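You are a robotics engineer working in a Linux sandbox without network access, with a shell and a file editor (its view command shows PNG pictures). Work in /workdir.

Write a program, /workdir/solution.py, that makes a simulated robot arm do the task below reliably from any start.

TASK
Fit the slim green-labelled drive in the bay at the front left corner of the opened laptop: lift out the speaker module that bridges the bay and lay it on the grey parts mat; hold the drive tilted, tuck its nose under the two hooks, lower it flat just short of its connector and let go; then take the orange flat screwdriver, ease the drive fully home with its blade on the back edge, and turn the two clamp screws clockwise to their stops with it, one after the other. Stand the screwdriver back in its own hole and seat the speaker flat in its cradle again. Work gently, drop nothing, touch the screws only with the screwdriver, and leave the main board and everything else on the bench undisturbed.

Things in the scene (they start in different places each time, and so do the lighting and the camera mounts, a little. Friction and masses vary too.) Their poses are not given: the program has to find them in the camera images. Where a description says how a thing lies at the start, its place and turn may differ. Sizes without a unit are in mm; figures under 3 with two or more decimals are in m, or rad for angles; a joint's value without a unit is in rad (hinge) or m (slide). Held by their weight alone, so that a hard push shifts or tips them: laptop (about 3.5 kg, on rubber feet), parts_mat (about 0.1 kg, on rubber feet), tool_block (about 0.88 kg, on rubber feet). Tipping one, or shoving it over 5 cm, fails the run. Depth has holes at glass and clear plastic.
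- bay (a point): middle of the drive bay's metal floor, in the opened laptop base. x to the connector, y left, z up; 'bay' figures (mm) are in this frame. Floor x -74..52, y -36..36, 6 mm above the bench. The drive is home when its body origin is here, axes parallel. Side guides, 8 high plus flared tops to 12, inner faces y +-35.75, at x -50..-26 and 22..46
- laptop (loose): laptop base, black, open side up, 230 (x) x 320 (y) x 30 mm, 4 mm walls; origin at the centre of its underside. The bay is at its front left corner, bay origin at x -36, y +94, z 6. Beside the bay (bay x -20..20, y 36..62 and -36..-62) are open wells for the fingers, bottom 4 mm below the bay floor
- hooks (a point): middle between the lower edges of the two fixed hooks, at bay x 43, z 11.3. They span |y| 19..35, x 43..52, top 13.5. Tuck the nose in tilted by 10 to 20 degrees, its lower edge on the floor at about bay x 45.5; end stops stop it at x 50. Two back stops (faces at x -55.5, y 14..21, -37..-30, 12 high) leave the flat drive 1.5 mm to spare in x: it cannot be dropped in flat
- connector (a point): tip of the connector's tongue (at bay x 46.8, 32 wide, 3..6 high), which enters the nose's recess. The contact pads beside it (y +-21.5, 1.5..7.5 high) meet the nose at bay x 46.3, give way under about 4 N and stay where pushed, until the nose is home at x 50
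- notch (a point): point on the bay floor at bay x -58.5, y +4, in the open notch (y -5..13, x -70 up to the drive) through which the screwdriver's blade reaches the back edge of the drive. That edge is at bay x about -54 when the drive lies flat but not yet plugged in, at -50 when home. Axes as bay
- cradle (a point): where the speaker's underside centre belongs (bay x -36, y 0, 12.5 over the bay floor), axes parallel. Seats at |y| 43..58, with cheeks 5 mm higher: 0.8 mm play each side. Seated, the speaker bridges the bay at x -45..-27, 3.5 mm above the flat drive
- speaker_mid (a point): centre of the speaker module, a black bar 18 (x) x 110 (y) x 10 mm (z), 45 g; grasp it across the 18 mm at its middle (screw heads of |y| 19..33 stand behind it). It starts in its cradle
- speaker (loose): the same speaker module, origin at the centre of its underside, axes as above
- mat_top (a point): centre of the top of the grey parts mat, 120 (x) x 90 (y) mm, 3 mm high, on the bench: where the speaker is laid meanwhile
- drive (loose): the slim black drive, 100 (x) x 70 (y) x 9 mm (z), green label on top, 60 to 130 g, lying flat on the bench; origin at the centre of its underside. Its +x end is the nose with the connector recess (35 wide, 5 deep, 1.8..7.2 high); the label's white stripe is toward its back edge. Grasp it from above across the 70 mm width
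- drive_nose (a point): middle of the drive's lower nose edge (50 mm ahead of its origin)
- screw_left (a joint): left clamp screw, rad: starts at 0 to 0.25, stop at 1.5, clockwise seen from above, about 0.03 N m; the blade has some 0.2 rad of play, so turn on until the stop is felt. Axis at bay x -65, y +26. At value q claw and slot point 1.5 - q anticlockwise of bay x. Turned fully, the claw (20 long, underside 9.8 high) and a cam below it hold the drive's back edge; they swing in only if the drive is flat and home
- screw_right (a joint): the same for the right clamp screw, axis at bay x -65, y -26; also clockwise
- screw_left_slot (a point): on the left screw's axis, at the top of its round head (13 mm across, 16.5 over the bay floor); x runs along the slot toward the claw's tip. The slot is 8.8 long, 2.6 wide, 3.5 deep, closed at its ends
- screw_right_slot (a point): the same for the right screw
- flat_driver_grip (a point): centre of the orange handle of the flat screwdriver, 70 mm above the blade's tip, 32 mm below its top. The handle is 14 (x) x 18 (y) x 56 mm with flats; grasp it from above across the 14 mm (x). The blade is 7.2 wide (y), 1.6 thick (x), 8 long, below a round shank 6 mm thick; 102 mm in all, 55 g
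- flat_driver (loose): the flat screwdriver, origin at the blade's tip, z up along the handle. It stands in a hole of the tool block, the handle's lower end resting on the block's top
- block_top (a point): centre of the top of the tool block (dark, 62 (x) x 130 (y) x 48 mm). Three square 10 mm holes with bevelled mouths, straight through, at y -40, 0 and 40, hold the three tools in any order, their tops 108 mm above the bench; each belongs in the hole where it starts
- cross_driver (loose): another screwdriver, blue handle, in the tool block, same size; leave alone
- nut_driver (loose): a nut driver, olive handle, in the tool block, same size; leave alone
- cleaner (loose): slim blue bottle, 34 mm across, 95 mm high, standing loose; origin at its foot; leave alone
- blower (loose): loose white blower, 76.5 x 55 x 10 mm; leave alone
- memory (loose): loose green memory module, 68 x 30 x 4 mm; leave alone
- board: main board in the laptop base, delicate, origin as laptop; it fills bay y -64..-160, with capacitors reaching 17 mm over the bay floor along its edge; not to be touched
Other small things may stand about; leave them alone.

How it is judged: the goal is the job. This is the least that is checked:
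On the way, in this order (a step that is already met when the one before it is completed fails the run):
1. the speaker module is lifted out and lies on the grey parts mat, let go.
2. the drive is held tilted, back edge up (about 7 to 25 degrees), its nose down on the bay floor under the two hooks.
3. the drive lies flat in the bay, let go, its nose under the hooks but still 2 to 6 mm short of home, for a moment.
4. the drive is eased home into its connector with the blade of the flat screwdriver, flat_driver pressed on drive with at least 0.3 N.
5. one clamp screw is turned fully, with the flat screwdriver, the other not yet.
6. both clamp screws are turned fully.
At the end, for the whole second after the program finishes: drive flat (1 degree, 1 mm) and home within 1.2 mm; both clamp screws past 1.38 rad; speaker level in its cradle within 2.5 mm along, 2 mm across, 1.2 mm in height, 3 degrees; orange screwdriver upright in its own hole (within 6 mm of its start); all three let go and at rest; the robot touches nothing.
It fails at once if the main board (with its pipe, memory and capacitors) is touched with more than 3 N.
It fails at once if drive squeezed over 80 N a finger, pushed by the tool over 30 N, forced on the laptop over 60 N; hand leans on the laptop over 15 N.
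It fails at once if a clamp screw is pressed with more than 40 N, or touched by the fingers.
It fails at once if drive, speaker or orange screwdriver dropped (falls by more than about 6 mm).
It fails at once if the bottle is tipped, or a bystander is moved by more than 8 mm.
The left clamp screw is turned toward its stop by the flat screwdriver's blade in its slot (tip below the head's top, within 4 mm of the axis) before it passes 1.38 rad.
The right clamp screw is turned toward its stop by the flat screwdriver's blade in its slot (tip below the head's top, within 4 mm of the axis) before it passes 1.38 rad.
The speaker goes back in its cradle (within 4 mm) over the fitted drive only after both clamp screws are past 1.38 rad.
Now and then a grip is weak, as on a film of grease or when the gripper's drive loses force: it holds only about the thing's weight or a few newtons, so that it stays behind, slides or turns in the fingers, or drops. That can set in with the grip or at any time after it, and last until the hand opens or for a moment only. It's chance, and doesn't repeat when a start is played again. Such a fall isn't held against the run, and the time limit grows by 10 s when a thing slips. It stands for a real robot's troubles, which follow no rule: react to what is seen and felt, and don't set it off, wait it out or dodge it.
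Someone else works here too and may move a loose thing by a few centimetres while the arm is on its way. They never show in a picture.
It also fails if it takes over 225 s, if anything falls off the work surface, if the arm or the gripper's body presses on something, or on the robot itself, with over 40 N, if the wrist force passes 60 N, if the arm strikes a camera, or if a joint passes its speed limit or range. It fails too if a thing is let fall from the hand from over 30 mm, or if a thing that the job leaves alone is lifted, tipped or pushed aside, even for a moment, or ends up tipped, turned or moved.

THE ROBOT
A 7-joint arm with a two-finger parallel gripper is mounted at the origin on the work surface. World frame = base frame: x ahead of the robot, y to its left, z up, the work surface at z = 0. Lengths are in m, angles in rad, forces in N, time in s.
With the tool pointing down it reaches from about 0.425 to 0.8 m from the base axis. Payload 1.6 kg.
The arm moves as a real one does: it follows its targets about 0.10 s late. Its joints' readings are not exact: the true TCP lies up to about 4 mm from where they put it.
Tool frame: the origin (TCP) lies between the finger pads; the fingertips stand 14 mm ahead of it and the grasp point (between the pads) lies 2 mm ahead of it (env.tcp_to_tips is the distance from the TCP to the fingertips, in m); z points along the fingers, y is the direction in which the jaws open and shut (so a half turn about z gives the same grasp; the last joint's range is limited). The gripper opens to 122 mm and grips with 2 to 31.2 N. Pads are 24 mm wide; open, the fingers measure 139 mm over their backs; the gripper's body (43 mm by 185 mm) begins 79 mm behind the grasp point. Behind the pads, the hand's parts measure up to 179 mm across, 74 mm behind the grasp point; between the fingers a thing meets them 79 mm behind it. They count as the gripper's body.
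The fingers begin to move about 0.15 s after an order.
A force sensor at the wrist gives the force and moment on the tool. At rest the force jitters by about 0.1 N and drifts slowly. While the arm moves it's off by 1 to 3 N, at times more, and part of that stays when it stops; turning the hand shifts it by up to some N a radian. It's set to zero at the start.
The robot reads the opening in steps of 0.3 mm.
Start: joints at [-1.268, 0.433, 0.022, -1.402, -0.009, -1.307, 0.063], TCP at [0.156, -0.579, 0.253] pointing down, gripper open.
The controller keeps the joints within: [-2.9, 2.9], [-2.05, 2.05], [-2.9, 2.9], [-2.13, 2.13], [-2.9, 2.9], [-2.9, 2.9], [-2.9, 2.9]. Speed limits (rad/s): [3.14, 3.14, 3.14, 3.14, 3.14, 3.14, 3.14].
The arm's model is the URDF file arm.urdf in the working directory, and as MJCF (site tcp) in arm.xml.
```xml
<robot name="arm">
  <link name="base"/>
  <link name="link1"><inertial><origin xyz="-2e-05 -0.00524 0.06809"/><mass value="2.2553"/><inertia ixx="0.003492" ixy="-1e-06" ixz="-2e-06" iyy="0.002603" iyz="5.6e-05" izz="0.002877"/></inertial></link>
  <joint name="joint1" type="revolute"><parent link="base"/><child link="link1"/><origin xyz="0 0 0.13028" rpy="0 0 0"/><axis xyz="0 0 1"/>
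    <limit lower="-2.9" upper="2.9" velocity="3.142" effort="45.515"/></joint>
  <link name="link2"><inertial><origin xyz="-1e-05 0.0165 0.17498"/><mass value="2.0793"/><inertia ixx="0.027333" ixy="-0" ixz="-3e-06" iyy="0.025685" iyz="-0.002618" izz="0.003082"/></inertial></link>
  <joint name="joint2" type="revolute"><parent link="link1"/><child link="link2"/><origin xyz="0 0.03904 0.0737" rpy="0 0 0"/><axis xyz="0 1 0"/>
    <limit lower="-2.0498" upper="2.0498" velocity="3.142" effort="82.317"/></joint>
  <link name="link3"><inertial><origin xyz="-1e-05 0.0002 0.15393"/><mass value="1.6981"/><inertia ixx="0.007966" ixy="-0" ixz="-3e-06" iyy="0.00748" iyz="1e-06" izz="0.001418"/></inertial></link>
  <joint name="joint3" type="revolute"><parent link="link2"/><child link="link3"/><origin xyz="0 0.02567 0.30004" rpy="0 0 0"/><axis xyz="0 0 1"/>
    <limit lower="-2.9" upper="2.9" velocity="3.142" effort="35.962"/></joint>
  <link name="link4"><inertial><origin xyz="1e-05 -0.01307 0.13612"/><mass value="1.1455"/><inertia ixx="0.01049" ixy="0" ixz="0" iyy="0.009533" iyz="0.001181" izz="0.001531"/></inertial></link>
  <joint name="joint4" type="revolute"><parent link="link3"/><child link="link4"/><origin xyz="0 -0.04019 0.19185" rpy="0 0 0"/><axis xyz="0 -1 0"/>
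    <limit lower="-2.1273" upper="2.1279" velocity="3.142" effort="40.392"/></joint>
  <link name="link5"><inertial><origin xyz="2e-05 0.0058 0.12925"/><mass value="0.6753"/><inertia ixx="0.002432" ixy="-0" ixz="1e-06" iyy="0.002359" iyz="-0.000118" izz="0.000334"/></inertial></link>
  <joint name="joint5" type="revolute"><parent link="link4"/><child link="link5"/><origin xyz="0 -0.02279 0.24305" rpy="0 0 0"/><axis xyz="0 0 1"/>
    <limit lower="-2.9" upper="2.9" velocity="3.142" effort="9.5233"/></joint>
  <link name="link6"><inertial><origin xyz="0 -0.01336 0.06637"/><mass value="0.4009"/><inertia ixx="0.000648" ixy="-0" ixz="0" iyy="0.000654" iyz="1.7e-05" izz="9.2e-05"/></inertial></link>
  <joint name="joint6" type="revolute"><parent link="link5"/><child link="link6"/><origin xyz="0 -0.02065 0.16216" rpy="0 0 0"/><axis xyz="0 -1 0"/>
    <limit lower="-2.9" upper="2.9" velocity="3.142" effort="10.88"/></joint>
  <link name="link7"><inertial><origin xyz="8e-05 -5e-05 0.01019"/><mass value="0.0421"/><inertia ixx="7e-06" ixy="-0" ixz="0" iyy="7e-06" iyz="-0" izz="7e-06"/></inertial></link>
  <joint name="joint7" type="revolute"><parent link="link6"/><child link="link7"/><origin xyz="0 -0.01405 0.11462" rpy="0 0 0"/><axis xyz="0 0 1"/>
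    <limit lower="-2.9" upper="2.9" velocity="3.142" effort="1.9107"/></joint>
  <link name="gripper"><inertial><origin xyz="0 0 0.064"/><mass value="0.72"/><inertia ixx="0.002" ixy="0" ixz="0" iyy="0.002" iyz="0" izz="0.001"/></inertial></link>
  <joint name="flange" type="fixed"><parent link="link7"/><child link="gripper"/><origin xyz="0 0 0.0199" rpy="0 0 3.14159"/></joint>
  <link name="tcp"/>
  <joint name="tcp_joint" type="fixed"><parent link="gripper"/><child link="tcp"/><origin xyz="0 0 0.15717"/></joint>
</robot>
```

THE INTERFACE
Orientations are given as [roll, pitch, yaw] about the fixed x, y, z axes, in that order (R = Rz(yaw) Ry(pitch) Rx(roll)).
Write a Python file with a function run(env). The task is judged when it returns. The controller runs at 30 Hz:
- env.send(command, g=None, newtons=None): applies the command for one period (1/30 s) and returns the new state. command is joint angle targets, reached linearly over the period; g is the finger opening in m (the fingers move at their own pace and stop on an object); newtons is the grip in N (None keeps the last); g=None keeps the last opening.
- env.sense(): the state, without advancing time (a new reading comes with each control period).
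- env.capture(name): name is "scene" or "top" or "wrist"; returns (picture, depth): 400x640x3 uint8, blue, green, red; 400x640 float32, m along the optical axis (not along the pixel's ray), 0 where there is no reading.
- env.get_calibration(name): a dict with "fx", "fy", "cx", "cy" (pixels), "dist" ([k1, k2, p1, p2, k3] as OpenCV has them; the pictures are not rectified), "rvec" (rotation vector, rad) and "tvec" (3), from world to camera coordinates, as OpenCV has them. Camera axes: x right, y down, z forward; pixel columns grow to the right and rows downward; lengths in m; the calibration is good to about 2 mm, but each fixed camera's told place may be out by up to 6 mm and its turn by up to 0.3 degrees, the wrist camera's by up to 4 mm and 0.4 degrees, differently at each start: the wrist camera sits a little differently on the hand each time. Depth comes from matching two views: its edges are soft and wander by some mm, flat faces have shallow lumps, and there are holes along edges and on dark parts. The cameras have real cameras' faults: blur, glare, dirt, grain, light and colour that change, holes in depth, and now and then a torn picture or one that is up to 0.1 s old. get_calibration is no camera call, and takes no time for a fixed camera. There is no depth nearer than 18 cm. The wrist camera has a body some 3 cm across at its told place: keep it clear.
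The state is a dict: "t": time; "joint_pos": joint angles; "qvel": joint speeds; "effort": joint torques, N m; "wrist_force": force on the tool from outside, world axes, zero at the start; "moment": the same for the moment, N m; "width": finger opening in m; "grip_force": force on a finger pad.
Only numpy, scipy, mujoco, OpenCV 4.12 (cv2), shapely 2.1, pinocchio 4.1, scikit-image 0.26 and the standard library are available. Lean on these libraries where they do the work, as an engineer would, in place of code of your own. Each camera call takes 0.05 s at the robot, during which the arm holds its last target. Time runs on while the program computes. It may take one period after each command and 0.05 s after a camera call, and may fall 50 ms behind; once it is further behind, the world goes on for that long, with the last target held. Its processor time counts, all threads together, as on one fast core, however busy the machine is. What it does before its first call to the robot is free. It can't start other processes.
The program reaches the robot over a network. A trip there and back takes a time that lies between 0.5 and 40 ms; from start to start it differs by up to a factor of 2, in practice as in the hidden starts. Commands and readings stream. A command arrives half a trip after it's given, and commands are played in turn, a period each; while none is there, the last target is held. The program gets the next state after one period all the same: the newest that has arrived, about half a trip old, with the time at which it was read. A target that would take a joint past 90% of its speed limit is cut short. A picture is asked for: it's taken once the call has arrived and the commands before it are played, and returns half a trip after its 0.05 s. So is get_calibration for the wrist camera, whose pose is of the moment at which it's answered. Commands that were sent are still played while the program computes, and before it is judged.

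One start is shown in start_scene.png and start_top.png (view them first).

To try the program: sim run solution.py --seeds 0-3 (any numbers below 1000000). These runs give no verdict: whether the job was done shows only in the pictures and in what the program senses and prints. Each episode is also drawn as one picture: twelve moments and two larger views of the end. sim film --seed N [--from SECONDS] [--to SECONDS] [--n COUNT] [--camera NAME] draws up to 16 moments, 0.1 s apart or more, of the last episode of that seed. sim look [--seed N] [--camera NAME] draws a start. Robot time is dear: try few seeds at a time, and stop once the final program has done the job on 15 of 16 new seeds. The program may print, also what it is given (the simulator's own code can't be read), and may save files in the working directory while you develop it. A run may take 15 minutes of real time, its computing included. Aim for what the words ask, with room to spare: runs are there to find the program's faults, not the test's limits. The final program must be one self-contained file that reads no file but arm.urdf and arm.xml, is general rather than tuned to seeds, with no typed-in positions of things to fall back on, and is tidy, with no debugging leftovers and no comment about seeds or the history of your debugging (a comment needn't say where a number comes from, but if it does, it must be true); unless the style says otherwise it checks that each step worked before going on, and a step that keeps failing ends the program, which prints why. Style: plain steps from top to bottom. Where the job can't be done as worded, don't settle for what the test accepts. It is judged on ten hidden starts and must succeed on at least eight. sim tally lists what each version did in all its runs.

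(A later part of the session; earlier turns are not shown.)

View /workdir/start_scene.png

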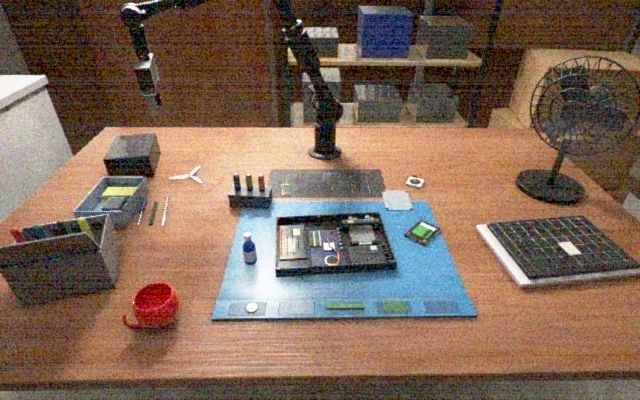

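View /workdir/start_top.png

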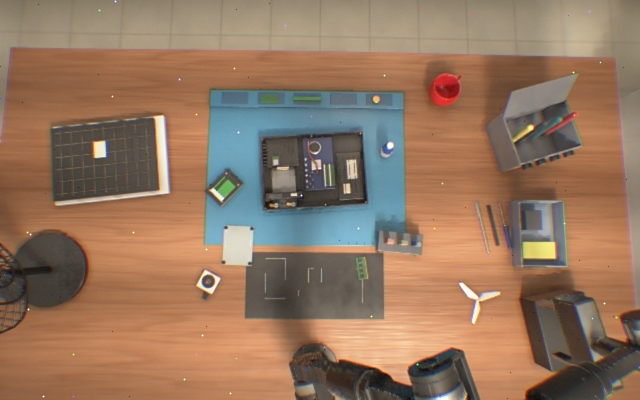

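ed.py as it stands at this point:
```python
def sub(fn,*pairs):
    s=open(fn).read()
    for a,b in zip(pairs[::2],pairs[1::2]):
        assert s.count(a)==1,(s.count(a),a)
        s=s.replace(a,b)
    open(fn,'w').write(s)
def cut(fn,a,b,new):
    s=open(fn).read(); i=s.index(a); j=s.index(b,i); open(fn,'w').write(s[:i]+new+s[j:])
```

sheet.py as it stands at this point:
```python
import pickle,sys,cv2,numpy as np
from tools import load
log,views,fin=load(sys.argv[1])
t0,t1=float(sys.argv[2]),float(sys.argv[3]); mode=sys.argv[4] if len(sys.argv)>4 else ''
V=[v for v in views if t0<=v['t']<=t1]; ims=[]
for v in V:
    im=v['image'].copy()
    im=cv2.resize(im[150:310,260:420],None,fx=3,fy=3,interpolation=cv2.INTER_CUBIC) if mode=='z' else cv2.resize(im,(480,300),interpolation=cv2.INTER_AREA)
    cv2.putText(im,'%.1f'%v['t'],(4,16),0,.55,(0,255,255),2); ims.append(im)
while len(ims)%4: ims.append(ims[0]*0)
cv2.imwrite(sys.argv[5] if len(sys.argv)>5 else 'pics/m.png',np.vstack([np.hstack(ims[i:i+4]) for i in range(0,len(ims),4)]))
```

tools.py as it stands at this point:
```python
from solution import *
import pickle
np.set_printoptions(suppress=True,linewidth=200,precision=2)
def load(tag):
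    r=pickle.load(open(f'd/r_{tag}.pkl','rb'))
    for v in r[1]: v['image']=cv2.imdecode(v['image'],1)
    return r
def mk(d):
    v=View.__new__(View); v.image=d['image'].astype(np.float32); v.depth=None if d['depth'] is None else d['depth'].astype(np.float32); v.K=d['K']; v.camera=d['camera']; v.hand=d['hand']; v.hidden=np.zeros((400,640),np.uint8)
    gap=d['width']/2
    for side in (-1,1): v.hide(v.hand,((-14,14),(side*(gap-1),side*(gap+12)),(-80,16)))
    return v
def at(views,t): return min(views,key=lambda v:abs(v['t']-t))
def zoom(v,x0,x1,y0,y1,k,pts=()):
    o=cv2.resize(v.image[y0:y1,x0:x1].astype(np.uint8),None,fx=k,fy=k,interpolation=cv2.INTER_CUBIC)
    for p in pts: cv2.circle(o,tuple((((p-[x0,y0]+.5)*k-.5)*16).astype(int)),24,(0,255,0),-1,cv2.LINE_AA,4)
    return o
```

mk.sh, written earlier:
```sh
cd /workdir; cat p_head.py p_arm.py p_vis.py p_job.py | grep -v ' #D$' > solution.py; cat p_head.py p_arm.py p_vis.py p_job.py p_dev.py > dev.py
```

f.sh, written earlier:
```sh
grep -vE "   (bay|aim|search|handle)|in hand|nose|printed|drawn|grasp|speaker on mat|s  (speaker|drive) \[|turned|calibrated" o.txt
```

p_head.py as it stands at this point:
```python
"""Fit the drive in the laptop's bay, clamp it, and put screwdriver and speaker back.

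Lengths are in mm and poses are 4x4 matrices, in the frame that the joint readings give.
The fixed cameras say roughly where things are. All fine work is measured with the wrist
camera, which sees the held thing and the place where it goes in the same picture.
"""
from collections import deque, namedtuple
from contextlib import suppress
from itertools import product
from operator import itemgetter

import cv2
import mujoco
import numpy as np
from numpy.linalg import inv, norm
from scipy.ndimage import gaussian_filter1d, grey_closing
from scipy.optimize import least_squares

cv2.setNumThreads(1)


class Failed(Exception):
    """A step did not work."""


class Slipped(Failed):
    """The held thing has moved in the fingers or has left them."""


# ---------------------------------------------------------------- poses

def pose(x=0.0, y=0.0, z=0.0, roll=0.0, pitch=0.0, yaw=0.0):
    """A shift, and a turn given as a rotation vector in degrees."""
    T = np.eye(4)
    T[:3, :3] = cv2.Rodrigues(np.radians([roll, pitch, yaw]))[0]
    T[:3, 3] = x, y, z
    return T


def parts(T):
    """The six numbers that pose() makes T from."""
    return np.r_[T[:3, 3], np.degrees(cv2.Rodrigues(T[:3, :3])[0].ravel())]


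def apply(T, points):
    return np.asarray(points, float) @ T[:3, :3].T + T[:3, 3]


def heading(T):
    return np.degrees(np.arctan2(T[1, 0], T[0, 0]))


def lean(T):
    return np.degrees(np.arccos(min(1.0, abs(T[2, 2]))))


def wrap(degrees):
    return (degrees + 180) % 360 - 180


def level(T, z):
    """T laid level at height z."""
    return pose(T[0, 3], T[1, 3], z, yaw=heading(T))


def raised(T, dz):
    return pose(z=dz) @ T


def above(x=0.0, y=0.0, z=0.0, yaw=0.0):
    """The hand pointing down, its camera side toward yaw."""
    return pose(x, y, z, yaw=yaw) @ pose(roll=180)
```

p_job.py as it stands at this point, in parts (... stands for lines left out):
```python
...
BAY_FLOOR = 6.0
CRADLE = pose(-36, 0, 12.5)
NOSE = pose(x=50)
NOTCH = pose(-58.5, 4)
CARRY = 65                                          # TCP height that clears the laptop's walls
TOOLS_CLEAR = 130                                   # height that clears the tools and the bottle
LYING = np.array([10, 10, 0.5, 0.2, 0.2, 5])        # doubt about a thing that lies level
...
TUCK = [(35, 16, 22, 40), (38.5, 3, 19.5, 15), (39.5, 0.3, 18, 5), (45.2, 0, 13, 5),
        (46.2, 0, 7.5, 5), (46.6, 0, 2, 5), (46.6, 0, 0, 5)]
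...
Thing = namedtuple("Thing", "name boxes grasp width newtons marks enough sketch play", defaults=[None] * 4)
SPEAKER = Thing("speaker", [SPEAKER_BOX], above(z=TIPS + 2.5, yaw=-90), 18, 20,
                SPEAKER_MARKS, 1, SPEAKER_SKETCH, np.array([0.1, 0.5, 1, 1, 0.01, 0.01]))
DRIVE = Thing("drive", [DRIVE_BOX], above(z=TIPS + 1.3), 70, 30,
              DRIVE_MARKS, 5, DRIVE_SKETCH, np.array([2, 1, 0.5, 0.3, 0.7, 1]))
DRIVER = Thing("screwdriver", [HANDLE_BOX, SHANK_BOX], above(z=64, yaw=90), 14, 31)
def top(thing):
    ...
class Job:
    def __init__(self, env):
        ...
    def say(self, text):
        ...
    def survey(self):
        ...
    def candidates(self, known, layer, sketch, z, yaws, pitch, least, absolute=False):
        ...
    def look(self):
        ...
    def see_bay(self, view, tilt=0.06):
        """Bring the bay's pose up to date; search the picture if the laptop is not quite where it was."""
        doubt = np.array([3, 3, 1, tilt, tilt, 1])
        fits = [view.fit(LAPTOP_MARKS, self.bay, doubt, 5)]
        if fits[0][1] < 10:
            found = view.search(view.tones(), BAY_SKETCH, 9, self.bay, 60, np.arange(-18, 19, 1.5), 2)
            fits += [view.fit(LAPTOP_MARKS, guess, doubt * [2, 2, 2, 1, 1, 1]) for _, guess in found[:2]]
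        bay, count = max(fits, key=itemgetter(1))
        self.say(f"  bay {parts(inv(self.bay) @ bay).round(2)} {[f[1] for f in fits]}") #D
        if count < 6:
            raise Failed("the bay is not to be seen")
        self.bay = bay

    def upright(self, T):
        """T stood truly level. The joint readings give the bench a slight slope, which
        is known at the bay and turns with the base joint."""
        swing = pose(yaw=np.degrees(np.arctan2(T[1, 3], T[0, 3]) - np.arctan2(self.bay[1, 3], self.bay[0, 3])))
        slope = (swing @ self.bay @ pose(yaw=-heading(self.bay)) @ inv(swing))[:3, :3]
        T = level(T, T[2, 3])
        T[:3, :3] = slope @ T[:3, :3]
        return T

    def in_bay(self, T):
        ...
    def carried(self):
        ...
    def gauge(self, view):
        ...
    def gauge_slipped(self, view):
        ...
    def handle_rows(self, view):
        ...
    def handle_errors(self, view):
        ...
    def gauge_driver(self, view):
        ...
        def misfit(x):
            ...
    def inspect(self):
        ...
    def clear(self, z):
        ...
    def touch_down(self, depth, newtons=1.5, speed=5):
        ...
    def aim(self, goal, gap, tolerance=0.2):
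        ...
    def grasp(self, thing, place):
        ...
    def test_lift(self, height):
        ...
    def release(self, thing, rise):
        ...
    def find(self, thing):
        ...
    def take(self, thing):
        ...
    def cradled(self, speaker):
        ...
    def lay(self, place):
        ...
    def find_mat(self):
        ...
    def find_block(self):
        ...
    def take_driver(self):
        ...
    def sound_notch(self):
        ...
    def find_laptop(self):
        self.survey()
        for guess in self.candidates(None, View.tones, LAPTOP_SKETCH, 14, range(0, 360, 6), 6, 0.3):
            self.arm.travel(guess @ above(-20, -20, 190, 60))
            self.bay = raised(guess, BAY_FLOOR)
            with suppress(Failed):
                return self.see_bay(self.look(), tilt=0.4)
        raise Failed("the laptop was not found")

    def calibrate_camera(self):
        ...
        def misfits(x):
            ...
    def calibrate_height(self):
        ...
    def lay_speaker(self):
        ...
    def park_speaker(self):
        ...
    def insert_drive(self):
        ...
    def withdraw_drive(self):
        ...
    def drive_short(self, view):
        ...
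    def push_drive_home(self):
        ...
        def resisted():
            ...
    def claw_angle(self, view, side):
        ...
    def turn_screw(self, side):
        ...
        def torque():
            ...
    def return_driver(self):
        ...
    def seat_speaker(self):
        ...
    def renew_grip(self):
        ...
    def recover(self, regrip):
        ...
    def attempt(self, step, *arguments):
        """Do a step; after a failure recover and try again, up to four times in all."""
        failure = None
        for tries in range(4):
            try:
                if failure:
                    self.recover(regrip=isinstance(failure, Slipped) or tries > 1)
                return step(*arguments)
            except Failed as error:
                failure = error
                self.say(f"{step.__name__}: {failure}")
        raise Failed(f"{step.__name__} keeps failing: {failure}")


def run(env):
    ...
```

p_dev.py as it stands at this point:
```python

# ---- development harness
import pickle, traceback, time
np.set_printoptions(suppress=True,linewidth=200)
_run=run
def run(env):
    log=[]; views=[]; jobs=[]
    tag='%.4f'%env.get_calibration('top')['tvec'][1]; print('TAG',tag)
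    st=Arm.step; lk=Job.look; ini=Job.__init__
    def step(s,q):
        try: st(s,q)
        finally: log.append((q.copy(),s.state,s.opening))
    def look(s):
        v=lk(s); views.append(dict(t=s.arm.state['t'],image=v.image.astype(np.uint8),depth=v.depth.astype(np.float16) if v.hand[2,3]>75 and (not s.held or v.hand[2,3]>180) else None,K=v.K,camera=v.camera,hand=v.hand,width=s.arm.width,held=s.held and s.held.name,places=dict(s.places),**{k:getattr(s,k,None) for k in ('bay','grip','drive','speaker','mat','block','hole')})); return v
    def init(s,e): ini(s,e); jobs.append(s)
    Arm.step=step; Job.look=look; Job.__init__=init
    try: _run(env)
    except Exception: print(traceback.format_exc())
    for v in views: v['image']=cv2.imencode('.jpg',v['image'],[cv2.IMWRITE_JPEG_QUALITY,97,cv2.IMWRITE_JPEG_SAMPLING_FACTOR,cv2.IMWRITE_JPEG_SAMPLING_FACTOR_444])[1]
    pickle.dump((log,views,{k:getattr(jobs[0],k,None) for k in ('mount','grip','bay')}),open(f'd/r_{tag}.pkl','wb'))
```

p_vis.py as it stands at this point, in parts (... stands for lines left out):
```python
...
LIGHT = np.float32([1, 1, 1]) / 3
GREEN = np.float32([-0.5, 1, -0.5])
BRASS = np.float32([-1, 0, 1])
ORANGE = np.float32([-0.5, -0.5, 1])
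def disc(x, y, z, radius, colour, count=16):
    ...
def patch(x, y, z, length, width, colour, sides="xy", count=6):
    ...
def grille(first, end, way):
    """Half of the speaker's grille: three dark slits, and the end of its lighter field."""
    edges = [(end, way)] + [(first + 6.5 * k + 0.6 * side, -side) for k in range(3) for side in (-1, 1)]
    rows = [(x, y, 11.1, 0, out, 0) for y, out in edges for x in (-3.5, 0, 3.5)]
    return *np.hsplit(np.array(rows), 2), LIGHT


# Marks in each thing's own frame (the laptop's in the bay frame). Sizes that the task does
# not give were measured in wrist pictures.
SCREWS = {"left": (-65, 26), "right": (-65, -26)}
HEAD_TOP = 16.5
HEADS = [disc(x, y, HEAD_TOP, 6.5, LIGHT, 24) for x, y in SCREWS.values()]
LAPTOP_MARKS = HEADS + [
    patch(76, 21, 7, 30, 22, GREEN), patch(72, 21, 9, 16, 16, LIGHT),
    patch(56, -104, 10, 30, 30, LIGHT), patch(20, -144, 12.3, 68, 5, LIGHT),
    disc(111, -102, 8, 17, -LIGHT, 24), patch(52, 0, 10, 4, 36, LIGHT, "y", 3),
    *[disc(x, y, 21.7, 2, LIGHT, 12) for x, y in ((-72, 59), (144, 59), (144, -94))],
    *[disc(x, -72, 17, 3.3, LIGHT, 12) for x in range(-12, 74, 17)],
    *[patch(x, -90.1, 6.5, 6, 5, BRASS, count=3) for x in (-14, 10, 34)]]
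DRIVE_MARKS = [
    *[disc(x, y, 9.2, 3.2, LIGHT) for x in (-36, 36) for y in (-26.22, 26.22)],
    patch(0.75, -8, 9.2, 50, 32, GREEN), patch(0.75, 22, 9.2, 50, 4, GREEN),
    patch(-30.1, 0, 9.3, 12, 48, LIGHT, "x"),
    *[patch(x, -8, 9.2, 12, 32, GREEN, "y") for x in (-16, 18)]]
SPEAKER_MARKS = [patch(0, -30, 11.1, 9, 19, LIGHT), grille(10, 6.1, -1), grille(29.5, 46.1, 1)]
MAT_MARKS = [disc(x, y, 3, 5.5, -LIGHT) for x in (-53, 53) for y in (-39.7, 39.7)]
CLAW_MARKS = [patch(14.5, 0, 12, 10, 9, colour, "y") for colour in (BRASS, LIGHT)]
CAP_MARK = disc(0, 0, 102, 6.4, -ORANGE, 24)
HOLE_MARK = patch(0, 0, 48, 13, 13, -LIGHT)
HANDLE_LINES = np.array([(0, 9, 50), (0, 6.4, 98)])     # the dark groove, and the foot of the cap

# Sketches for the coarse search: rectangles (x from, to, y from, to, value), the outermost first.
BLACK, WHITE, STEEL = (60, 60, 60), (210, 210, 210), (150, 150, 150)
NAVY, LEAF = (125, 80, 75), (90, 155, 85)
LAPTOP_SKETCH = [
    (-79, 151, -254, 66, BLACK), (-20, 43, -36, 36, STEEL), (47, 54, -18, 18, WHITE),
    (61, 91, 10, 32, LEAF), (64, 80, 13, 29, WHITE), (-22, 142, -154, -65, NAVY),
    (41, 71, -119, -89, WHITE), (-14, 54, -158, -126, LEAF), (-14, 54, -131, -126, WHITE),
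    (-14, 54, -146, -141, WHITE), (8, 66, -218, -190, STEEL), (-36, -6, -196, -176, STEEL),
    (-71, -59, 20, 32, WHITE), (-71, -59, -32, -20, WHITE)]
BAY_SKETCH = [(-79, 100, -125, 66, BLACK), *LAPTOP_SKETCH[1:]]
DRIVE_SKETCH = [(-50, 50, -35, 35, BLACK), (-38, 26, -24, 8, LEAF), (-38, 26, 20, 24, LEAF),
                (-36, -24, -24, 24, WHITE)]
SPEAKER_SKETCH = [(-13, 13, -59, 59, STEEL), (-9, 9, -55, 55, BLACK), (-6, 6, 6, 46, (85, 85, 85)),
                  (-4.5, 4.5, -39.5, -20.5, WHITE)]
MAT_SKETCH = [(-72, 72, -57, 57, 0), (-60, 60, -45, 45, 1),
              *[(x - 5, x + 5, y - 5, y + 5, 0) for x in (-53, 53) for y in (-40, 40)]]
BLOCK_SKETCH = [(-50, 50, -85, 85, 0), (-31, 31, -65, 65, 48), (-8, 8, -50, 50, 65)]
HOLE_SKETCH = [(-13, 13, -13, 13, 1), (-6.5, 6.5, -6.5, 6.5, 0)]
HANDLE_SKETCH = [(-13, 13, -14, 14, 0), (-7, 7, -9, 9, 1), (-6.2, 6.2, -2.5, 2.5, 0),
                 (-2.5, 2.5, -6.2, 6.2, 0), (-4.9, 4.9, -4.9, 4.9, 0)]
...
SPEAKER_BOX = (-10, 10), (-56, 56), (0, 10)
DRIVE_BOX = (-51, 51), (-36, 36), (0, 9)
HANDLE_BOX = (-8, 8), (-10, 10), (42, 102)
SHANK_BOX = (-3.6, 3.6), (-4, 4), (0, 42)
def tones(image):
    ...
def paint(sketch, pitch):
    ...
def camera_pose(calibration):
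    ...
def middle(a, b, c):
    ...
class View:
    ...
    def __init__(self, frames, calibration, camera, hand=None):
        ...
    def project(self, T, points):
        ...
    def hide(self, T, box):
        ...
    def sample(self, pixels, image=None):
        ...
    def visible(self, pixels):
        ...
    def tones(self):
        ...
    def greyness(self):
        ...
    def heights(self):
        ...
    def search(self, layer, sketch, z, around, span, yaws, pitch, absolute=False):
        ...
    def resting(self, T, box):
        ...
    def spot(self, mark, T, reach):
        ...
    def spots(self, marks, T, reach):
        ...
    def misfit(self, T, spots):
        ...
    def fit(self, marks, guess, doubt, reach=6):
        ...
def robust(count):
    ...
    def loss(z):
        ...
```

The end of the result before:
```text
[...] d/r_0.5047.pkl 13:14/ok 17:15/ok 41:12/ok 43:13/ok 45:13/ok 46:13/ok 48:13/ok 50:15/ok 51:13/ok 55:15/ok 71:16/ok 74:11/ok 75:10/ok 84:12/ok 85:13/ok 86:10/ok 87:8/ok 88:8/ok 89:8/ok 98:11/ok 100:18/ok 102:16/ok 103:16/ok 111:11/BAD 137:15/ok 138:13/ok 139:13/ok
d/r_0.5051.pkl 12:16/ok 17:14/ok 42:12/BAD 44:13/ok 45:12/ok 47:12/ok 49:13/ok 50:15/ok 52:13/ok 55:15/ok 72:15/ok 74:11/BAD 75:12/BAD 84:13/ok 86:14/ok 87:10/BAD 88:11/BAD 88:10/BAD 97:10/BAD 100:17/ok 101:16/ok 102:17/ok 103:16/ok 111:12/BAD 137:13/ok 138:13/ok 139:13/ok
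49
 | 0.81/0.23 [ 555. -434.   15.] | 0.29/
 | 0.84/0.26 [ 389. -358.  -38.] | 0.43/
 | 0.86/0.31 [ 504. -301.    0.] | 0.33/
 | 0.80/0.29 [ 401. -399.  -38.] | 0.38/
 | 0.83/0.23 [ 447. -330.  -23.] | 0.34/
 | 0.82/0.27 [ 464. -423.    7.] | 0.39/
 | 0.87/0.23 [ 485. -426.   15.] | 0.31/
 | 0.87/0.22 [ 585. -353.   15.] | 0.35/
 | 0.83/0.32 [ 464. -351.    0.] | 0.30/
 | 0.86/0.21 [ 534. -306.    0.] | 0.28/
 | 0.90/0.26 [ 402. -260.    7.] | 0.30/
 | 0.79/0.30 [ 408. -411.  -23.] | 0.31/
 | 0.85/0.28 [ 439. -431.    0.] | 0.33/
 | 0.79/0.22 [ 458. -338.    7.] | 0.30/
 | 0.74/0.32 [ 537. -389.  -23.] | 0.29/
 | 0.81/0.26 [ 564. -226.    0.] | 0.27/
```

```bash
cd /workdir; python3 - <<'E'
from ed import *
sub('p_head.py',"# ---------------------------------------------------------------- poses",'''class BayLost(Failed):
    """The bay is not where it was."""


# ---------------------------------------------------------------- poses''')
sub('p_job.py','raise Failed("the bay is not to be seen")','raise BayLost("the bay is not to be seen")',
"    def upright(self",'''    def overlook_bay(self):
        self.clear(190)
        self.arm.travel(self.bay @ above(-20, -20, 190, 60))
        self.see_bay(self.look(), tilt=0.4)

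    def upright(self''',
'''            self.arm.travel(guess @ above(-20, -20, 190, 60))
            self.bay = raised(guess, BAY_FLOOR)
            with suppress(Failed):
                return self.see_bay(self.look(), tilt=0.4)
''','''            self.bay = raised(guess, BAY_FLOOR)
            with suppress(BayLost):
                return self.overlook_bay()
''',
"                return step(*arguments)","                if isinstance(failure, BayLost):\n                    self.overlook_bay()\n                return step(*arguments)",
"                if failure:\n","                if failure is not None:\n")
sub('p_dev.py',"    def step(s,q):\n        try: st(s,q)\n        finally: log","""    faults=list(globals().get('FAULTS',{}).get(tag,[])); since=[0,None]; until=[0]
    def step(s,q):
        j=jobs[0] if jobs else None; t=s.state['t']; keep=s.opening
        if j and j.held is not since[1]: since[:]=t,j.held
        if j and faults and j.held and j.held.name==faults[0][0] and t-since[0]>faults[0][1]:
            print('FAULT',faults.pop(0),t,s.hand[:3,3].round()); until[:]=t+.5,j.held.width+3
        if t<until[0]: s.opening=until[1]
        try: st(s,q)
        finally: s.opening=keep; log""")
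E
sh mk.sh; cp dev.py devf.py; echo "FAULTS={'0.4916':[('speaker',3.0),('drive',3.4)],'0.5047':[('drive',6.2),('speaker',4.9)]}" >> devf.py; sim run devf.py --seeds 4,5 > o.txt; sh f.sh
```

```text
seed 4: ran (168.28 s, 2.92 s of it while the program computed)
  peaks (forces smoothed over 0.04 s; joint_speed as a share of its limit): {'wrist_N': 16.16, 'joint_speed': 0.74}
    TAG 0.5047
      12.8 s  fingertips 4.67 F [-0.3  0.2  3.9  0.   0.1 -0. ]
      22.1 s  mat [581.1 324.8  -0.6   0.1  -0.2  -3.2] 0.97 3
      26.5 s  laid True [-0.24 -0.2   0.16 -0.01  0.01 -0.01] F [-0.9 -0.2  3.8 -0.1  0.3  0. ]
      30.9 s  find drive 0.95 9 [341.62 396.02   0.73   0.53  -0.16  55.61] 0.4 0.3
    FAULT ('drive', 6.2) 40.9667 [548. 168.  55.]
      42.0 s  insert_drive: the held thing has left the fingers
      45.5 s  find drive 0.84 9 [542.79 169.64  15.11   0.34  10.07  -5.68] 15.3 9.5
      67.9 s  flat F [-4.83  0.82  5.22 -0.07  1.09 -0.04]
      70.0 s  drive in bay [-3.82  0.7   0.28 -0.11  0.43 -0.06] 9
      74.2 s  block [ 455.1 -339.8    0.     0.     0.   -18.5] 0.94
      75.6 s  tool 40.0 [-0.7 -1.3  0.   0.   0.   0. ] 0.89 1
      93.9 s  notch -0.53 [-0.37  1.16]
      96.8 s  pushed [-49.94   3.93   2.29  -0.15  -1.47  -0.02] F [-7.57 -0.23  1.72 -0.06  1.83 -0.  ]
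      99.4 s  drive in bay [ 0.25  0.65  0.18 -0.01 -0.14  0.09] 8
     101.0 s  claw left 82 82.8
     104.8 s  blade [ 0.02 -0.15 -2.98  0.   -0.01 -0.01] F [-0.06  0.35 -0.16  0.01 -0.01 -0.01]
     109.6 s  stop True -34.5 F [-3.4  -1.2   0.14  0.21  0.24 -0.  ]
     112.2 s  claw left 0 0.2
     114.9 s  claw right 72 72.0
     118.9 s  blade [ 0.05 -0.   -2.97  0.    0.01  0.01] F [-0.   -0.22  0.28 -0.    0.   -0.01]
     123.7 s  stop True -39.0 F [-2.9  -1.79  0.34  0.07  0.13  0.02]
     126.0 s  claw right 0 0.2
     129.9 s  block [ 455.9 -338.6    0.     0.     0.   -18.5] 0.93
     133.2 s  hole [  -0.4   -0.2   -0.     0.8    0.3 -180. ] 0.79 1
     138.5 s  stood [-0.02 -0.02  6.46 -0.03  0.02  0.  ] F [-1.2  0.7  4.3  0.1  0.2  0. ]
     143.5 s  find speaker 0.73 3 [581.63 325.07   2.73   0.25  -0.49  86.54] 3.6 0.6
    FAULT ('speaker', 4.9) 152.6417 [517. 172.  52.]
     153.1 s  seat_speaker: the speaker has moved in the fingers
     153.8 s  seat_speaker: the held thing has left the fingers
     156.2 s  find speaker 0.53 1 [477.58 121.22  -7.39  -0.47  -0.69 169.07] -7.4 5.2
     159.4 s  seat_speaker: the speaker is not where it was
     161.7 s  find speaker 0.56 0 [481.95 115.51  -7.42  -0.52  -0.68 174.06] -7.4 3.3
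     161.7 s  find speaker 0.47 1 [557.51 221.26  -5.01   0.61   0.18 -97.81] -5.0 28.3
     166.8 s  seat_speaker: the fingers met something beside the speaker
     166.8 s  Stopped: seat_speaker keeps failing: the fingers met something beside the speaker
seed 5: ran (180.39 s, 3.49 s of it while the program computed)
  peaks (forces smoothed over 0.04 s; joint_speed as a share of its limit): {'wrist_N': 7.57, 'joint_speed': 0.74}
    TAG 0.4916
      13.2 s  fingertips 2.79 F [-0.2  0.1  3.7  0.   0.  -0. ]
    FAULT ('speaker', 3.0) 20.8667 [376. 361.  77.]
      21.7 s  park_speaker: the held thing has left the fingers
      23.5 s  find speaker 0.54 1 [333.81 403.68   0.03   0.35  -0.27 102.62] 0.2 2.7
      30.9 s  mat [369.2 318.4  -0.6   0.2  -0.1   7.3] 0.92 4
      34.9 s  laid True [-0.1   0.1   1.14  0.04  0.05  0.  ] F [-0.6  0.1  3.7 -0.  -0.  -0. ]
      40.5 s  find drive 0.90 9 [ 532.46  365.18    0.25    0.26    0.35 -145.43] 0.2 0.6
    FAULT ('drive', 3.4) 48.0917 [538. 267.  92.]
      49.8 s  insert_drive: the held thing has left the fingers
      52.0 s  find drive 0.45 0 [526.83 182.     0.53   0.39  -0.06 -34.86] 0.2 2.4
      52.0 s  find drive 0.26 2 [528.38  53.58  -2.78   0.15  -0.39  78.66] -2.8 0.3
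      60.4 s  find drive 0.87 8 [535.25 188.02   0.12   0.44   0.18 -76.23] 0.2 0.8
      79.9 s  flat F [-5.82  0.04  5.01 -0.25  1.04 -0.06]
      82.0 s  drive in bay [-3.72  0.06  0.25 -0.06  0.2  -0.05] 9
      86.2 s  block [ 469.3 -426.7    0.     0.     0.     9. ] 0.94
      87.7 s  tool -40.0 [ 0.6 -0.9  0.   0.   0.   2. ] 0.87 1
     105.6 s  notch -0.69 [-0.62 -0.85]
     108.4 s  pushed [-50.04   4.29   1.86  -0.12  -1.38  -0.04] F [-7.35  0.57  1.49  0.11  1.74 -0.01]
     110.9 s  drive in bay [ 0.   -0.03  0.25 -0.18  0.01  0.12] 8
     112.7 s  claw left 78 78.9
     117.0 s  blade [ 0.01 -0.   -2.98 -0.02  0.05 -0.08] F [ 0.5   0.25  0.01  0.01 -0.02  0.01]
     121.6 s  stop True -32.8 F [-0.98  2.75 -0.07  0.18  0.06 -0.04]
     123.7 s  claw left 0 -0.2
     126.3 s  claw right 82 82.5
     129.7 s  blade [-0.04 -0.   -2.95  0.01 -0.01  0.04] F [-0.12 -0.06  0.33 -0.01  0.02 -0.01]
     134.4 s  stop True -33.2 F [-0.67  2.68 -0.31  0.16 -0.05 -0.06]
     136.6 s  claw right 0 -0.1
     140.4 s  block [ 469.4 -425.3    0.     0.     0.     9. ] 0.92
     143.8 s  hole [  -0.2   -0.7   -0.     0.7    0.  -180. ] 0.69 1
     149.2 s  stood [-0.11 -0.11  6.61 -0.05  0.03  0.02] F [-0.3  0.1  3.6  0.   0.   0. ]
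     154.2 s  find speaker 0.71 3 [368.92 318.76   3.5    0.41  -0.34  97.21] 3.8 0.5
     162.5 s  seat_speaker: the speaker has moved in the fingers
     163.6 s  find speaker 0.70 3 [368.86 319.03   3.29   0.44  -0.31  97.89] 3.8 0.7
     177.0 s  seated [ 0.08 -0.07 -0.33  0.    0.01  0.01] F [-1.44  0.18  5.01 -0.06  0.22  0.  ]
     178.9 s  speaker in cradle [ 0.24 -0.06 -0.41 -0.28  0.    0.  ] 3
     178.9 s  Done.
2 run
```

```bash
cd /workdir; python3 sheet.py 0.5047 152 170; grep -A14 "FAULT ('speaker', 4.9)" o.txt
```

View /workdir/pics/m.png

```text
    FAULT ('speaker', 4.9) 152.6417 [517. 172.  52.]
     153.1 s    speaker in hand [ 0.44  0.37 -5.45  9.41 -0.   -0.  ] 0 [ 2.39 -0.44  5.45  0.   -9.5   0.  ]
     153.1 s  seat_speaker: the speaker has moved in the fingers
     153.8 s  seat_speaker: the held thing has left the fingers
     156.2 s  find speaker 0.53 1 [477.58 121.22  -7.39  -0.47  -0.69 169.07] -7.4 5.2
     159.4 s  speaker [477.58 121.22  -7.39  -0.47  -0.69 169.07] 0
     159.4 s  seat_speaker: the speaker is not where it was
     161.7 s  find speaker 0.56 0 [481.95 115.51  -7.42  -0.52  -0.68 174.06] -7.4 3.3
     161.7 s  find speaker 0.47 1 [557.51 221.26  -5.01   0.61   0.18 -97.81] -5.0 28.3
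     164.1 s  speaker [557.74 218.34  -5.03   0.61   0.18 -97.44] 1
     166.8 s  seat_speaker: the fingers met something beside the speaker
     166.8 s  Stopped: seat_speaker keeps failing: the fingers met something beside the speaker
seed 5: ran (180.39 s, 3.49 s of it while the program computed)
  peaks (forces smoothed over 0.04 s; joint_speed as a share of its limit): {'wrist_N': 7.57, 'joint_speed': 0.74}
  printed:
```

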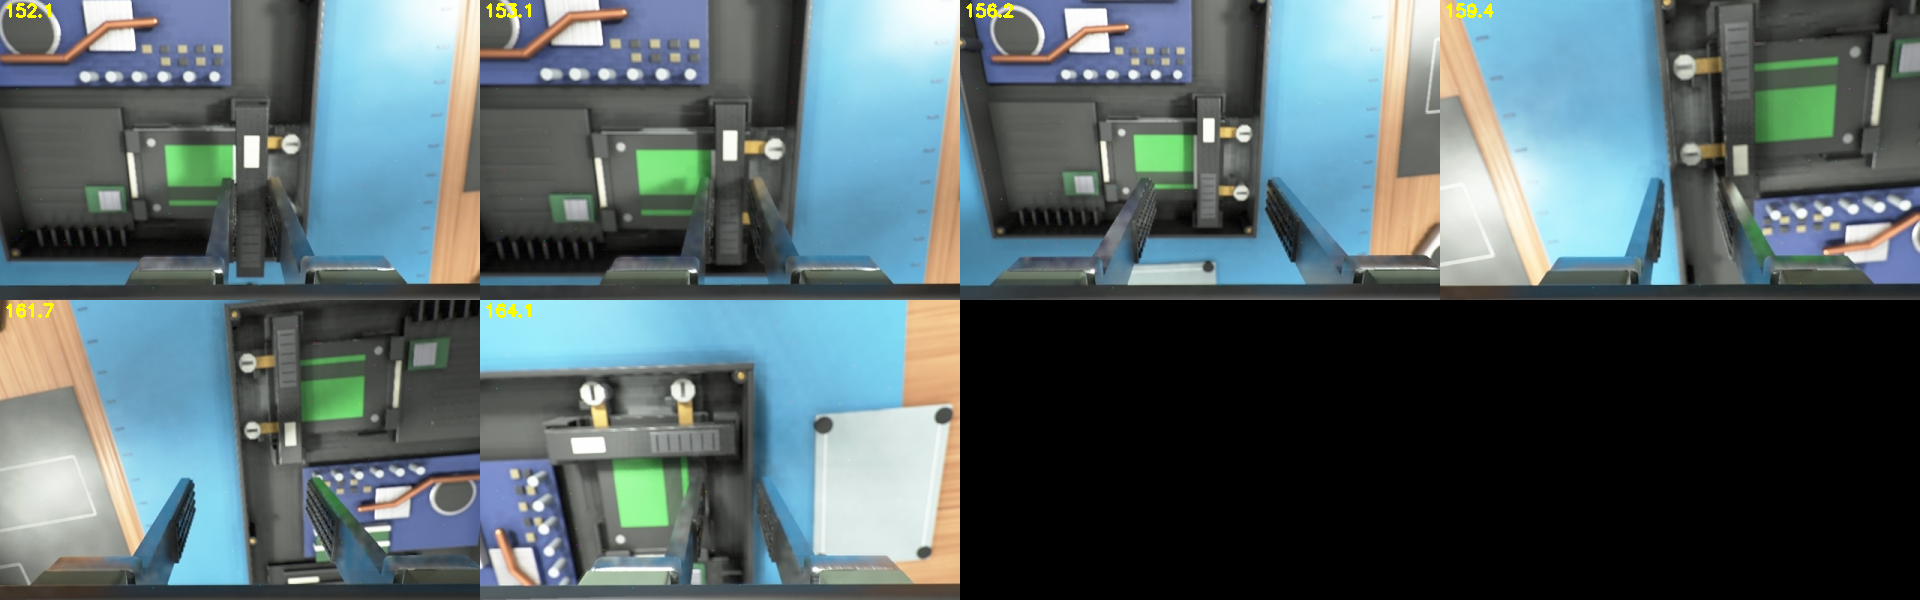

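```bash
cd /workdir; python3 - <<'E'
from ed import *
sub('p_vis.py',"SPEAKER_SKETCH = [(-13, 13, -59, 59, STEEL), (-9, 9, -55, 55, BLACK), (-6, 6, 6, 46, (85, 85, 85)),\n                  (-4.5","SPEAKER_SKETCH = [(-8.5, 8.5, -54, 54, BLACK), (-6, 6, 6, 46, (85, 85, 85)),\n                  (-4.5")
E
sh mk.sh; cat > a10.py <<'E'
from tools import *; import glob
for f in sorted(glob.glob('d/r_*')):
    log,V,fin=load(f[4:-4])
    for k,d in enumerate(V):
        if d['held'] or d['depth'] is None or not (k in (1,2,3) or 25<d['t']<32 or d['t']>127) or d['hand'][2,3]>115: continue
        v=mk(d); g=pose(*d['hand'][:2,3]); o=''; res=[]
        for z in (3,17):
            res+=v.search(v.tones(),SPEAKER_SKETCH,10,raised(g,z),75,range(0,360,5),1.6)[:2]
        for s,T in sorted(res,key=lambda r:-r[0]):
            R=v.resting(T,SPEAKER_BOX); F,n=v.fit(SPEAKER_MARKS,R,LYING*[1,1,2,15,15,1],7); o+=' | %.2f z%4.1f l%4.1f n%d (%3.0f %3.0f %4.0f)'%(s,R[2,3],lean(R),n,*R[:2,3],heading(R))
        print(f[4:-4],'%3.0f'%d['t'],o)
E
python3 a10.py
```

```text
0.4824   6  | 0.96 z20.2 l 0.5 n3 (497  -9   -0) | 0.91 z-2.9 l23.2 n1 (495 -76  180) | 0.91 z20.2 l 0.1 n3 (497 -12   -0) | 0.91 z-5.5 l22.1 n1 (493 -81  175)
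0.4824   8  | 0.95 z20.2 l 0.5 n3 (496 -12   -0) | 0.94 z20.2 l 0.6 n3 (496 -13   -0) | 0.86 z-3.7 l34.0 n0 (489 -74  175) | 0.84 z 4.5 l35.0 n0 (493 -70  174)
0.4824  10  | 0.92 z20.1 l 0.6 n3 (495 -10    0) | 0.91 z20.2 l 0.6 n3 (494 -12   -0) | 0.86 z 5.0 l27.2 n1 (495 -63 -175) | 0.84 z10.4 l29.3 n1 (494 -61  178)
0.4824  30  | 0.89 z 4.0 l 0.4 n2 (484 392  100) | 0.85 z 4.0 l 0.2 n2 (482 393  100) | 0.72 z17.0 l 0.0 n0 (594 442 -155) | 0.71 z-7.0 l14.6 n1 (539 402  -80)
0.4824 129  | 0.94 z 4.0 l 0.2 n2 (484 392  100) | 0.89 z 4.0 l 0.3 n2 (483 393  100) | 0.73 z-6.5 l14.6 n1 (540 402  -80) | 0.72 z-7.6 l23.2 n0 (600 449 -160)
0.4824 144  | 0.89 z19.6 l 0.3 n3 (496 -11    0) | 0.88 z19.5 l 0.3 n3 (497 -13    0) | 0.86 z 6.9 l28.3 n1 (495 -62  180) | 0.84 z 4.0 l26.4 n1 (495 -64  180)
0.4916   5  | 0.95 z16.4 l 0.7 n3 (516  55   -5) | 0.94 z16.4 l 0.7 n3 (516  58   -5) | 0.91 z-9.8 l22.1 n1 (508 -13  175) | 0.90 z-8.9 l23.1 n1 (507 -11  170)
0.4916   7  | 0.95 z16.2 l 0.5 n3 (516  53   -5) | 0.92 z16.4 l 0.3 n3 (516  50   -5) | 0.91 z-1.8 l33.8 n0 (507  -8  170) | 0.91 z-5.0 l29.9 n0 (506  -9  171)
0.4916   9  | 0.86 z 0.9 l28.3 n1 (504  -2  167) | 0.84 z 2.3 l29.5 n1 (506  -0  173) | 0.80 z16.4 l 0.3 n3 (512  50   -5) | 0.79 z16.4 l 0.4 n3 (512  52   -5)
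0.4916 154  | 0.89 z 3.7 l 0.7 n3 (369 317  100) | 0.81 z 3.8 l 0.4 n3 (368 319   95) | 0.62 z-10.1 l 9.5 n0 (252 269  175) | 0.62 z-10.3 l 8.6 n0 (253 265  175)
0.4916 164  | 0.89 z 3.8 l 0.3 n3 (369 318  100) | 0.82 z 3.9 l 0.8 n3 (368 318  100) | 0.63 z-10.3 l 8.5 n0 (253 267  175) | 0.63 z-10.1 l 9.5 n0 (252 269  175)
0.4916 179  | 0.83 z 5.7 l28.4 n1 (509   2  175) | 0.82 z 3.9 l26.5 n1 (507   2  170) | 0.70 z 1.0 l 3.5 n0 (623  42 -175) | 0.66 z 1.3 l 3.3 n0 (632  41 -160)
0.4974   6  | 0.90 z17.1 l 0.5 n3 (476  -0   -5) | 0.89 z-8.9 l22.0 n1 (466 -70  170) | 0.88 z17.1 l 1.6 n3 (476   1   -5) | 0.86 z-6.4 l22.9 n1 (467 -65  170)
0.4974   8  | 0.77 z17.2 l 0.4 n3 (470   1   -5) | 0.75 z17.2 l 0.3 n3 (471   3   -5) | 0.72 z-0.9 l 3.6 n1 (584 -20  180) | 0.70 z-0.8 l 3.2 n0 (589 -21 -165)
0.4974  10  | 0.92 z17.4 l 0.3 n3 (471   8   -5) | 0.91 z17.3 l 0.5 n3 (471   7   -5) | 0.91 z 2.2 l27.2 n1 (463 -44  168) | 0.88 z 4.5 l29.0 n1 (464 -43  168)
0.4974  30  | 0.94 z 4.2 l 0.4 n3 (554 365   95) | 0.87 z 4.2 l 0.1 n3 (552 364   95) | 0.68 z-6.1 l14.9 n1 (609 372  -80) | 0.63 z-6.9 l13.5 n1 (612 372  -80)
0.4974 131  | 0.95 z 4.4 l 0.1 n3 (554 365   95) | 0.87 z 4.3 l 0.1 n3 (553 364   95) | 0.75 z-7.0 l14.6 n1 (610 372  -80) | 0.69 z-7.5 l13.4 n1 (612 372  -80)
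0.4974 146  | 0.93 z20.0 l 0.3 n3 (475   5   -5) | 0.91 z 4.9 l26.7 n1 (467 -48  170) | 0.90 z19.9 l 0.5 n3 (473   3   -5) | 0.88 z 5.6 l28.6 n1 (469 -48  175)
0.5028   6  | 0.70 z18.0 l 0.5 n3 (490 142   -5) | 0.69 z18.0 l 0.4 n3 (489 143   -5) | 0.69 z-8.0 l22.2 n0 (476  74  165) | 0.66 z-8.4 l 7.1 n1 (526 194  -95)
0.5028   8  | 0.76 z 4.0 l36.9 n0 (474  88  164) | 0.74 z-2.3 l32.0 n0 (470  85  165) | 0.74 z-5.1 l40.3 n0 (510 195  -93) | 0.73 z-4.9 l42.5 n0 (507 195  -92)
0.5028  10  | 0.67 z 0.0 l 3.9 n1 (594 131  175) | 0.66 z-5.2 l40.4 n0 (517 200 -105) | 0.64 z-5.5 l40.7 n0 (515 201 -104) | 0.62 z-0.2 l 3.4 n0 (592 130  175)
0.5028  30  | 0.80 z 2.8 l 0.4 n3 (331 359   85) | 0.68 z 2.7 l 1.0 n3 (329 359   85) | 0.57 z-7.9 l14.8 n1 (387 353  -95) | 0.49 z-8.8 l13.6 n1 (390 352  -95)
0.5028 137  | 0.70 z 2.6 l 0.4 n3 (332 359   85) | 0.59 z 2.7 l 0.8 n3 (330 359   85) | 0.48 z-8.6 l14.9 n1 (388 353  -95) | 0.42 z-10.5 l 0.3 n0 (313 475  105)
0.5028 151  | 0.70 z 2.7 l27.1 n1 (477  96  164) | 0.69 z11.1 l28.4 n0 (477  97  160) | 0.66 z-0.1 l 3.8 n1 (597 129 -180) | 0.64 z 0.5 l 3.5 n0 (609 127 -160)
0.5033   5  | 0.91 z17.9 l 0.5 n2 (566  45   -5) | 0.91 z-2.3 l23.2 n1 (560 -19  175) | 0.91 z17.9 l 0.6 n2 (567  45   -5) | 0.90 z-8.1 l22.0 n1 (558 -25  175)
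0.5033   8  | 0.93 z18.1 l 0.3 n3 (562  45   -5) | 0.92 z18.1 l 0.4 n3 (563  47   -5) | 0.91 z 0.7 l35.6 n0 (553 -11  169) | 0.86 z-5.6 l34.3 n1 (550 -15  170)
0.5033  10  | 0.84 z 3.0 l27.7 n1 (556  -1  168) | 0.82 z11.3 l28.5 n1 (559   1  174) | 0.77 z18.1 l 6.4 n1 (562  50    0) | 0.72 z-0.3 l 3.4 n1 (667  34  170)
0.5033  30  | 0.93 z 4.6 l 0.3 n3 (366 244   90) | 0.81 z 4.6 l 0.2 n3 (363 243   90) | 0.56 z-6.0 l13.7 n1 (421 246  -85) | 0.51 z-8.7 l 0.3 n0 (332 174  170)
0.5033 130  | 0.93 z 4.6 l 0.1 n3 (365 243   90) | 0.84 z 4.7 l 0.7 n3 (364 241   95) | 0.61 z-8.5 l 1.8 n0 (288 197  125) | 0.58 z-8.4 l 2.4 n0 (293 199  125)
0.5033 146  | 0.83 z12.3 l28.9 n1 (560  -3  175) | 0.81 z 5.4 l27.0 n1 (558  -4  170) | 0.72 z 1.7 l 4.2 n1 (669  32  170) | 0.70 z 2.4 l 3.8 n0 (694  33 -150)
0.5047   5  | 0.91 z-11.5 l22.0 n0 (511 101  175) | 0.88 z-7.0 l22.9 n1 (511 107  175) | 0.85 z14.6 l 0.4 n3 (519 171   -5) | 0.85 z14.5 l 0.6 n3 (519 172   -5)
0.5047   7  | 0.89 z-10.0 l36.7 n1 (509 110  174) | 0.89 z-10.2 l36.8 n1 (509 108  174) | 0.82 z14.7 l 0.8 n3 (519 170   -5) | 0.80 z14.6 l 0.8 n3 (518 172   -5)
0.5047   9  | 0.96 z14.5 l 0.7 n3 (517 173   -5) | 0.95 z14.6 l 0.7 n3 (517 171   -5) | 0.93 z-2.0 l27.0 n1 (508 117  169) | 0.92 z 3.6 l29.0 n1 (511 120  173)
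0.5047  29  | 0.94 z 3.7 l 0.3 n3 (582 325   85) | 0.84 z 3.7 l 0.2 n3 (579 325   85) | 0.61 z-7.3 l13.7 n1 (639 323  -90) | 0.55 z-7.4 l12.9 n1 (640 323  -90)
0.5047  31  | 0.58 z-0.3 l 0.8 n0 (277 271 -150) | 0.58 z-0.3 l 1.0 n0 (279 268 -150) | 0.56 z-9.8 l10.4 n0 (304 323  -80) | 0.56 z-9.2 l10.2 n0 (305 326  -75)
0.5047 144  | 0.95 z 3.6 l 0.3 n3 (581 326   85) | 0.89 z 3.6 l 0.1 n3 (580 325   85) | 0.71 z-6.1 l13.6 n1 (638 323  -90) | 0.66 z-7.4 l12.8 n1 (641 323  -90)
0.5047 156  | 0.96 z 4.0 l26.4 n1 (512 118  175) | 0.95 z19.2 l 0.7 n3 (517 171   -5) | 0.94 z19.2 l 0.5 n3 (517 172   -5) | 0.92 z 7.9 l28.2 n1 (510 121  170)
0.5047 162  | 0.79 z19.8 l 0.4 n3 (518 172   -5) | 0.79 z19.8 l 0.4 n3 (518 168   -5) | 0.78 z-4.7 l27.0 n0 (512 108  173) | 0.75 z-5.9 l25.5 n0 (516 105  177)
0.5051   5  | 0.92 z-4.5 l22.2 n1 (481 -97  175) | 0.90 z21.3 l 0.4 n3 (485 -28   -0) | 0.90 z-3.4 l23.4 n1 (480 -95  175) | 0.88 z21.2 l 0.6 n3 (488 -30   -5)
0.5051   8  | 0.85 z21.3 l 0.6 n3 (483 -31   -0) | 0.84 z21.2 l 0.8 n3 (482 -29   -0) | 0.79 z 2.7 l33.7 n0 (478 -90  175) | 0.79 z 8.0 l37.3 n0 (481 -87  174)
0.5051  10  | 0.91 z21.1 l 0.7 n2 (480 -28   -0) | 0.91 z21.2 l 0.6 n2 (481 -28   -0) | 0.89 z10.8 l29.7 n1 (478 -78  173) | 0.89 z 5.9 l27.3 n1 (480 -80  179)
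0.5051  30  | 0.71 z 4.3 l 0.1 n3 (343 278   95) | 0.63 z-3.4 l14.0 n1 (399 286  -80) | 0.60 z 4.4 l 0.3 n3 (341 278   95) | 0.58 z-5.7 l12.8 n1 (402 283  -85)
0.5051 129  | 0.74 z 4.3 l 0.1 n3 (343 279   95) | 0.64 z 4.3 l 0.1 n3 (342 278   95) | 0.61 z-6.5 l 6.9 n0 (276 324   25) | 0.60 z-6.5 l 6.3 n0 (277 323   25)
0.5051 143  | 0.92 z 4.2 l26.4 n1 (480 -81  175) | 0.91 z19.7 l 0.3 n2 (483 -28   -0) | 0.91 z 6.4 l28.1 n1 (482 -79  180) | 0.89 z19.7 l 0.5 n2 (482 -30   -0)
```

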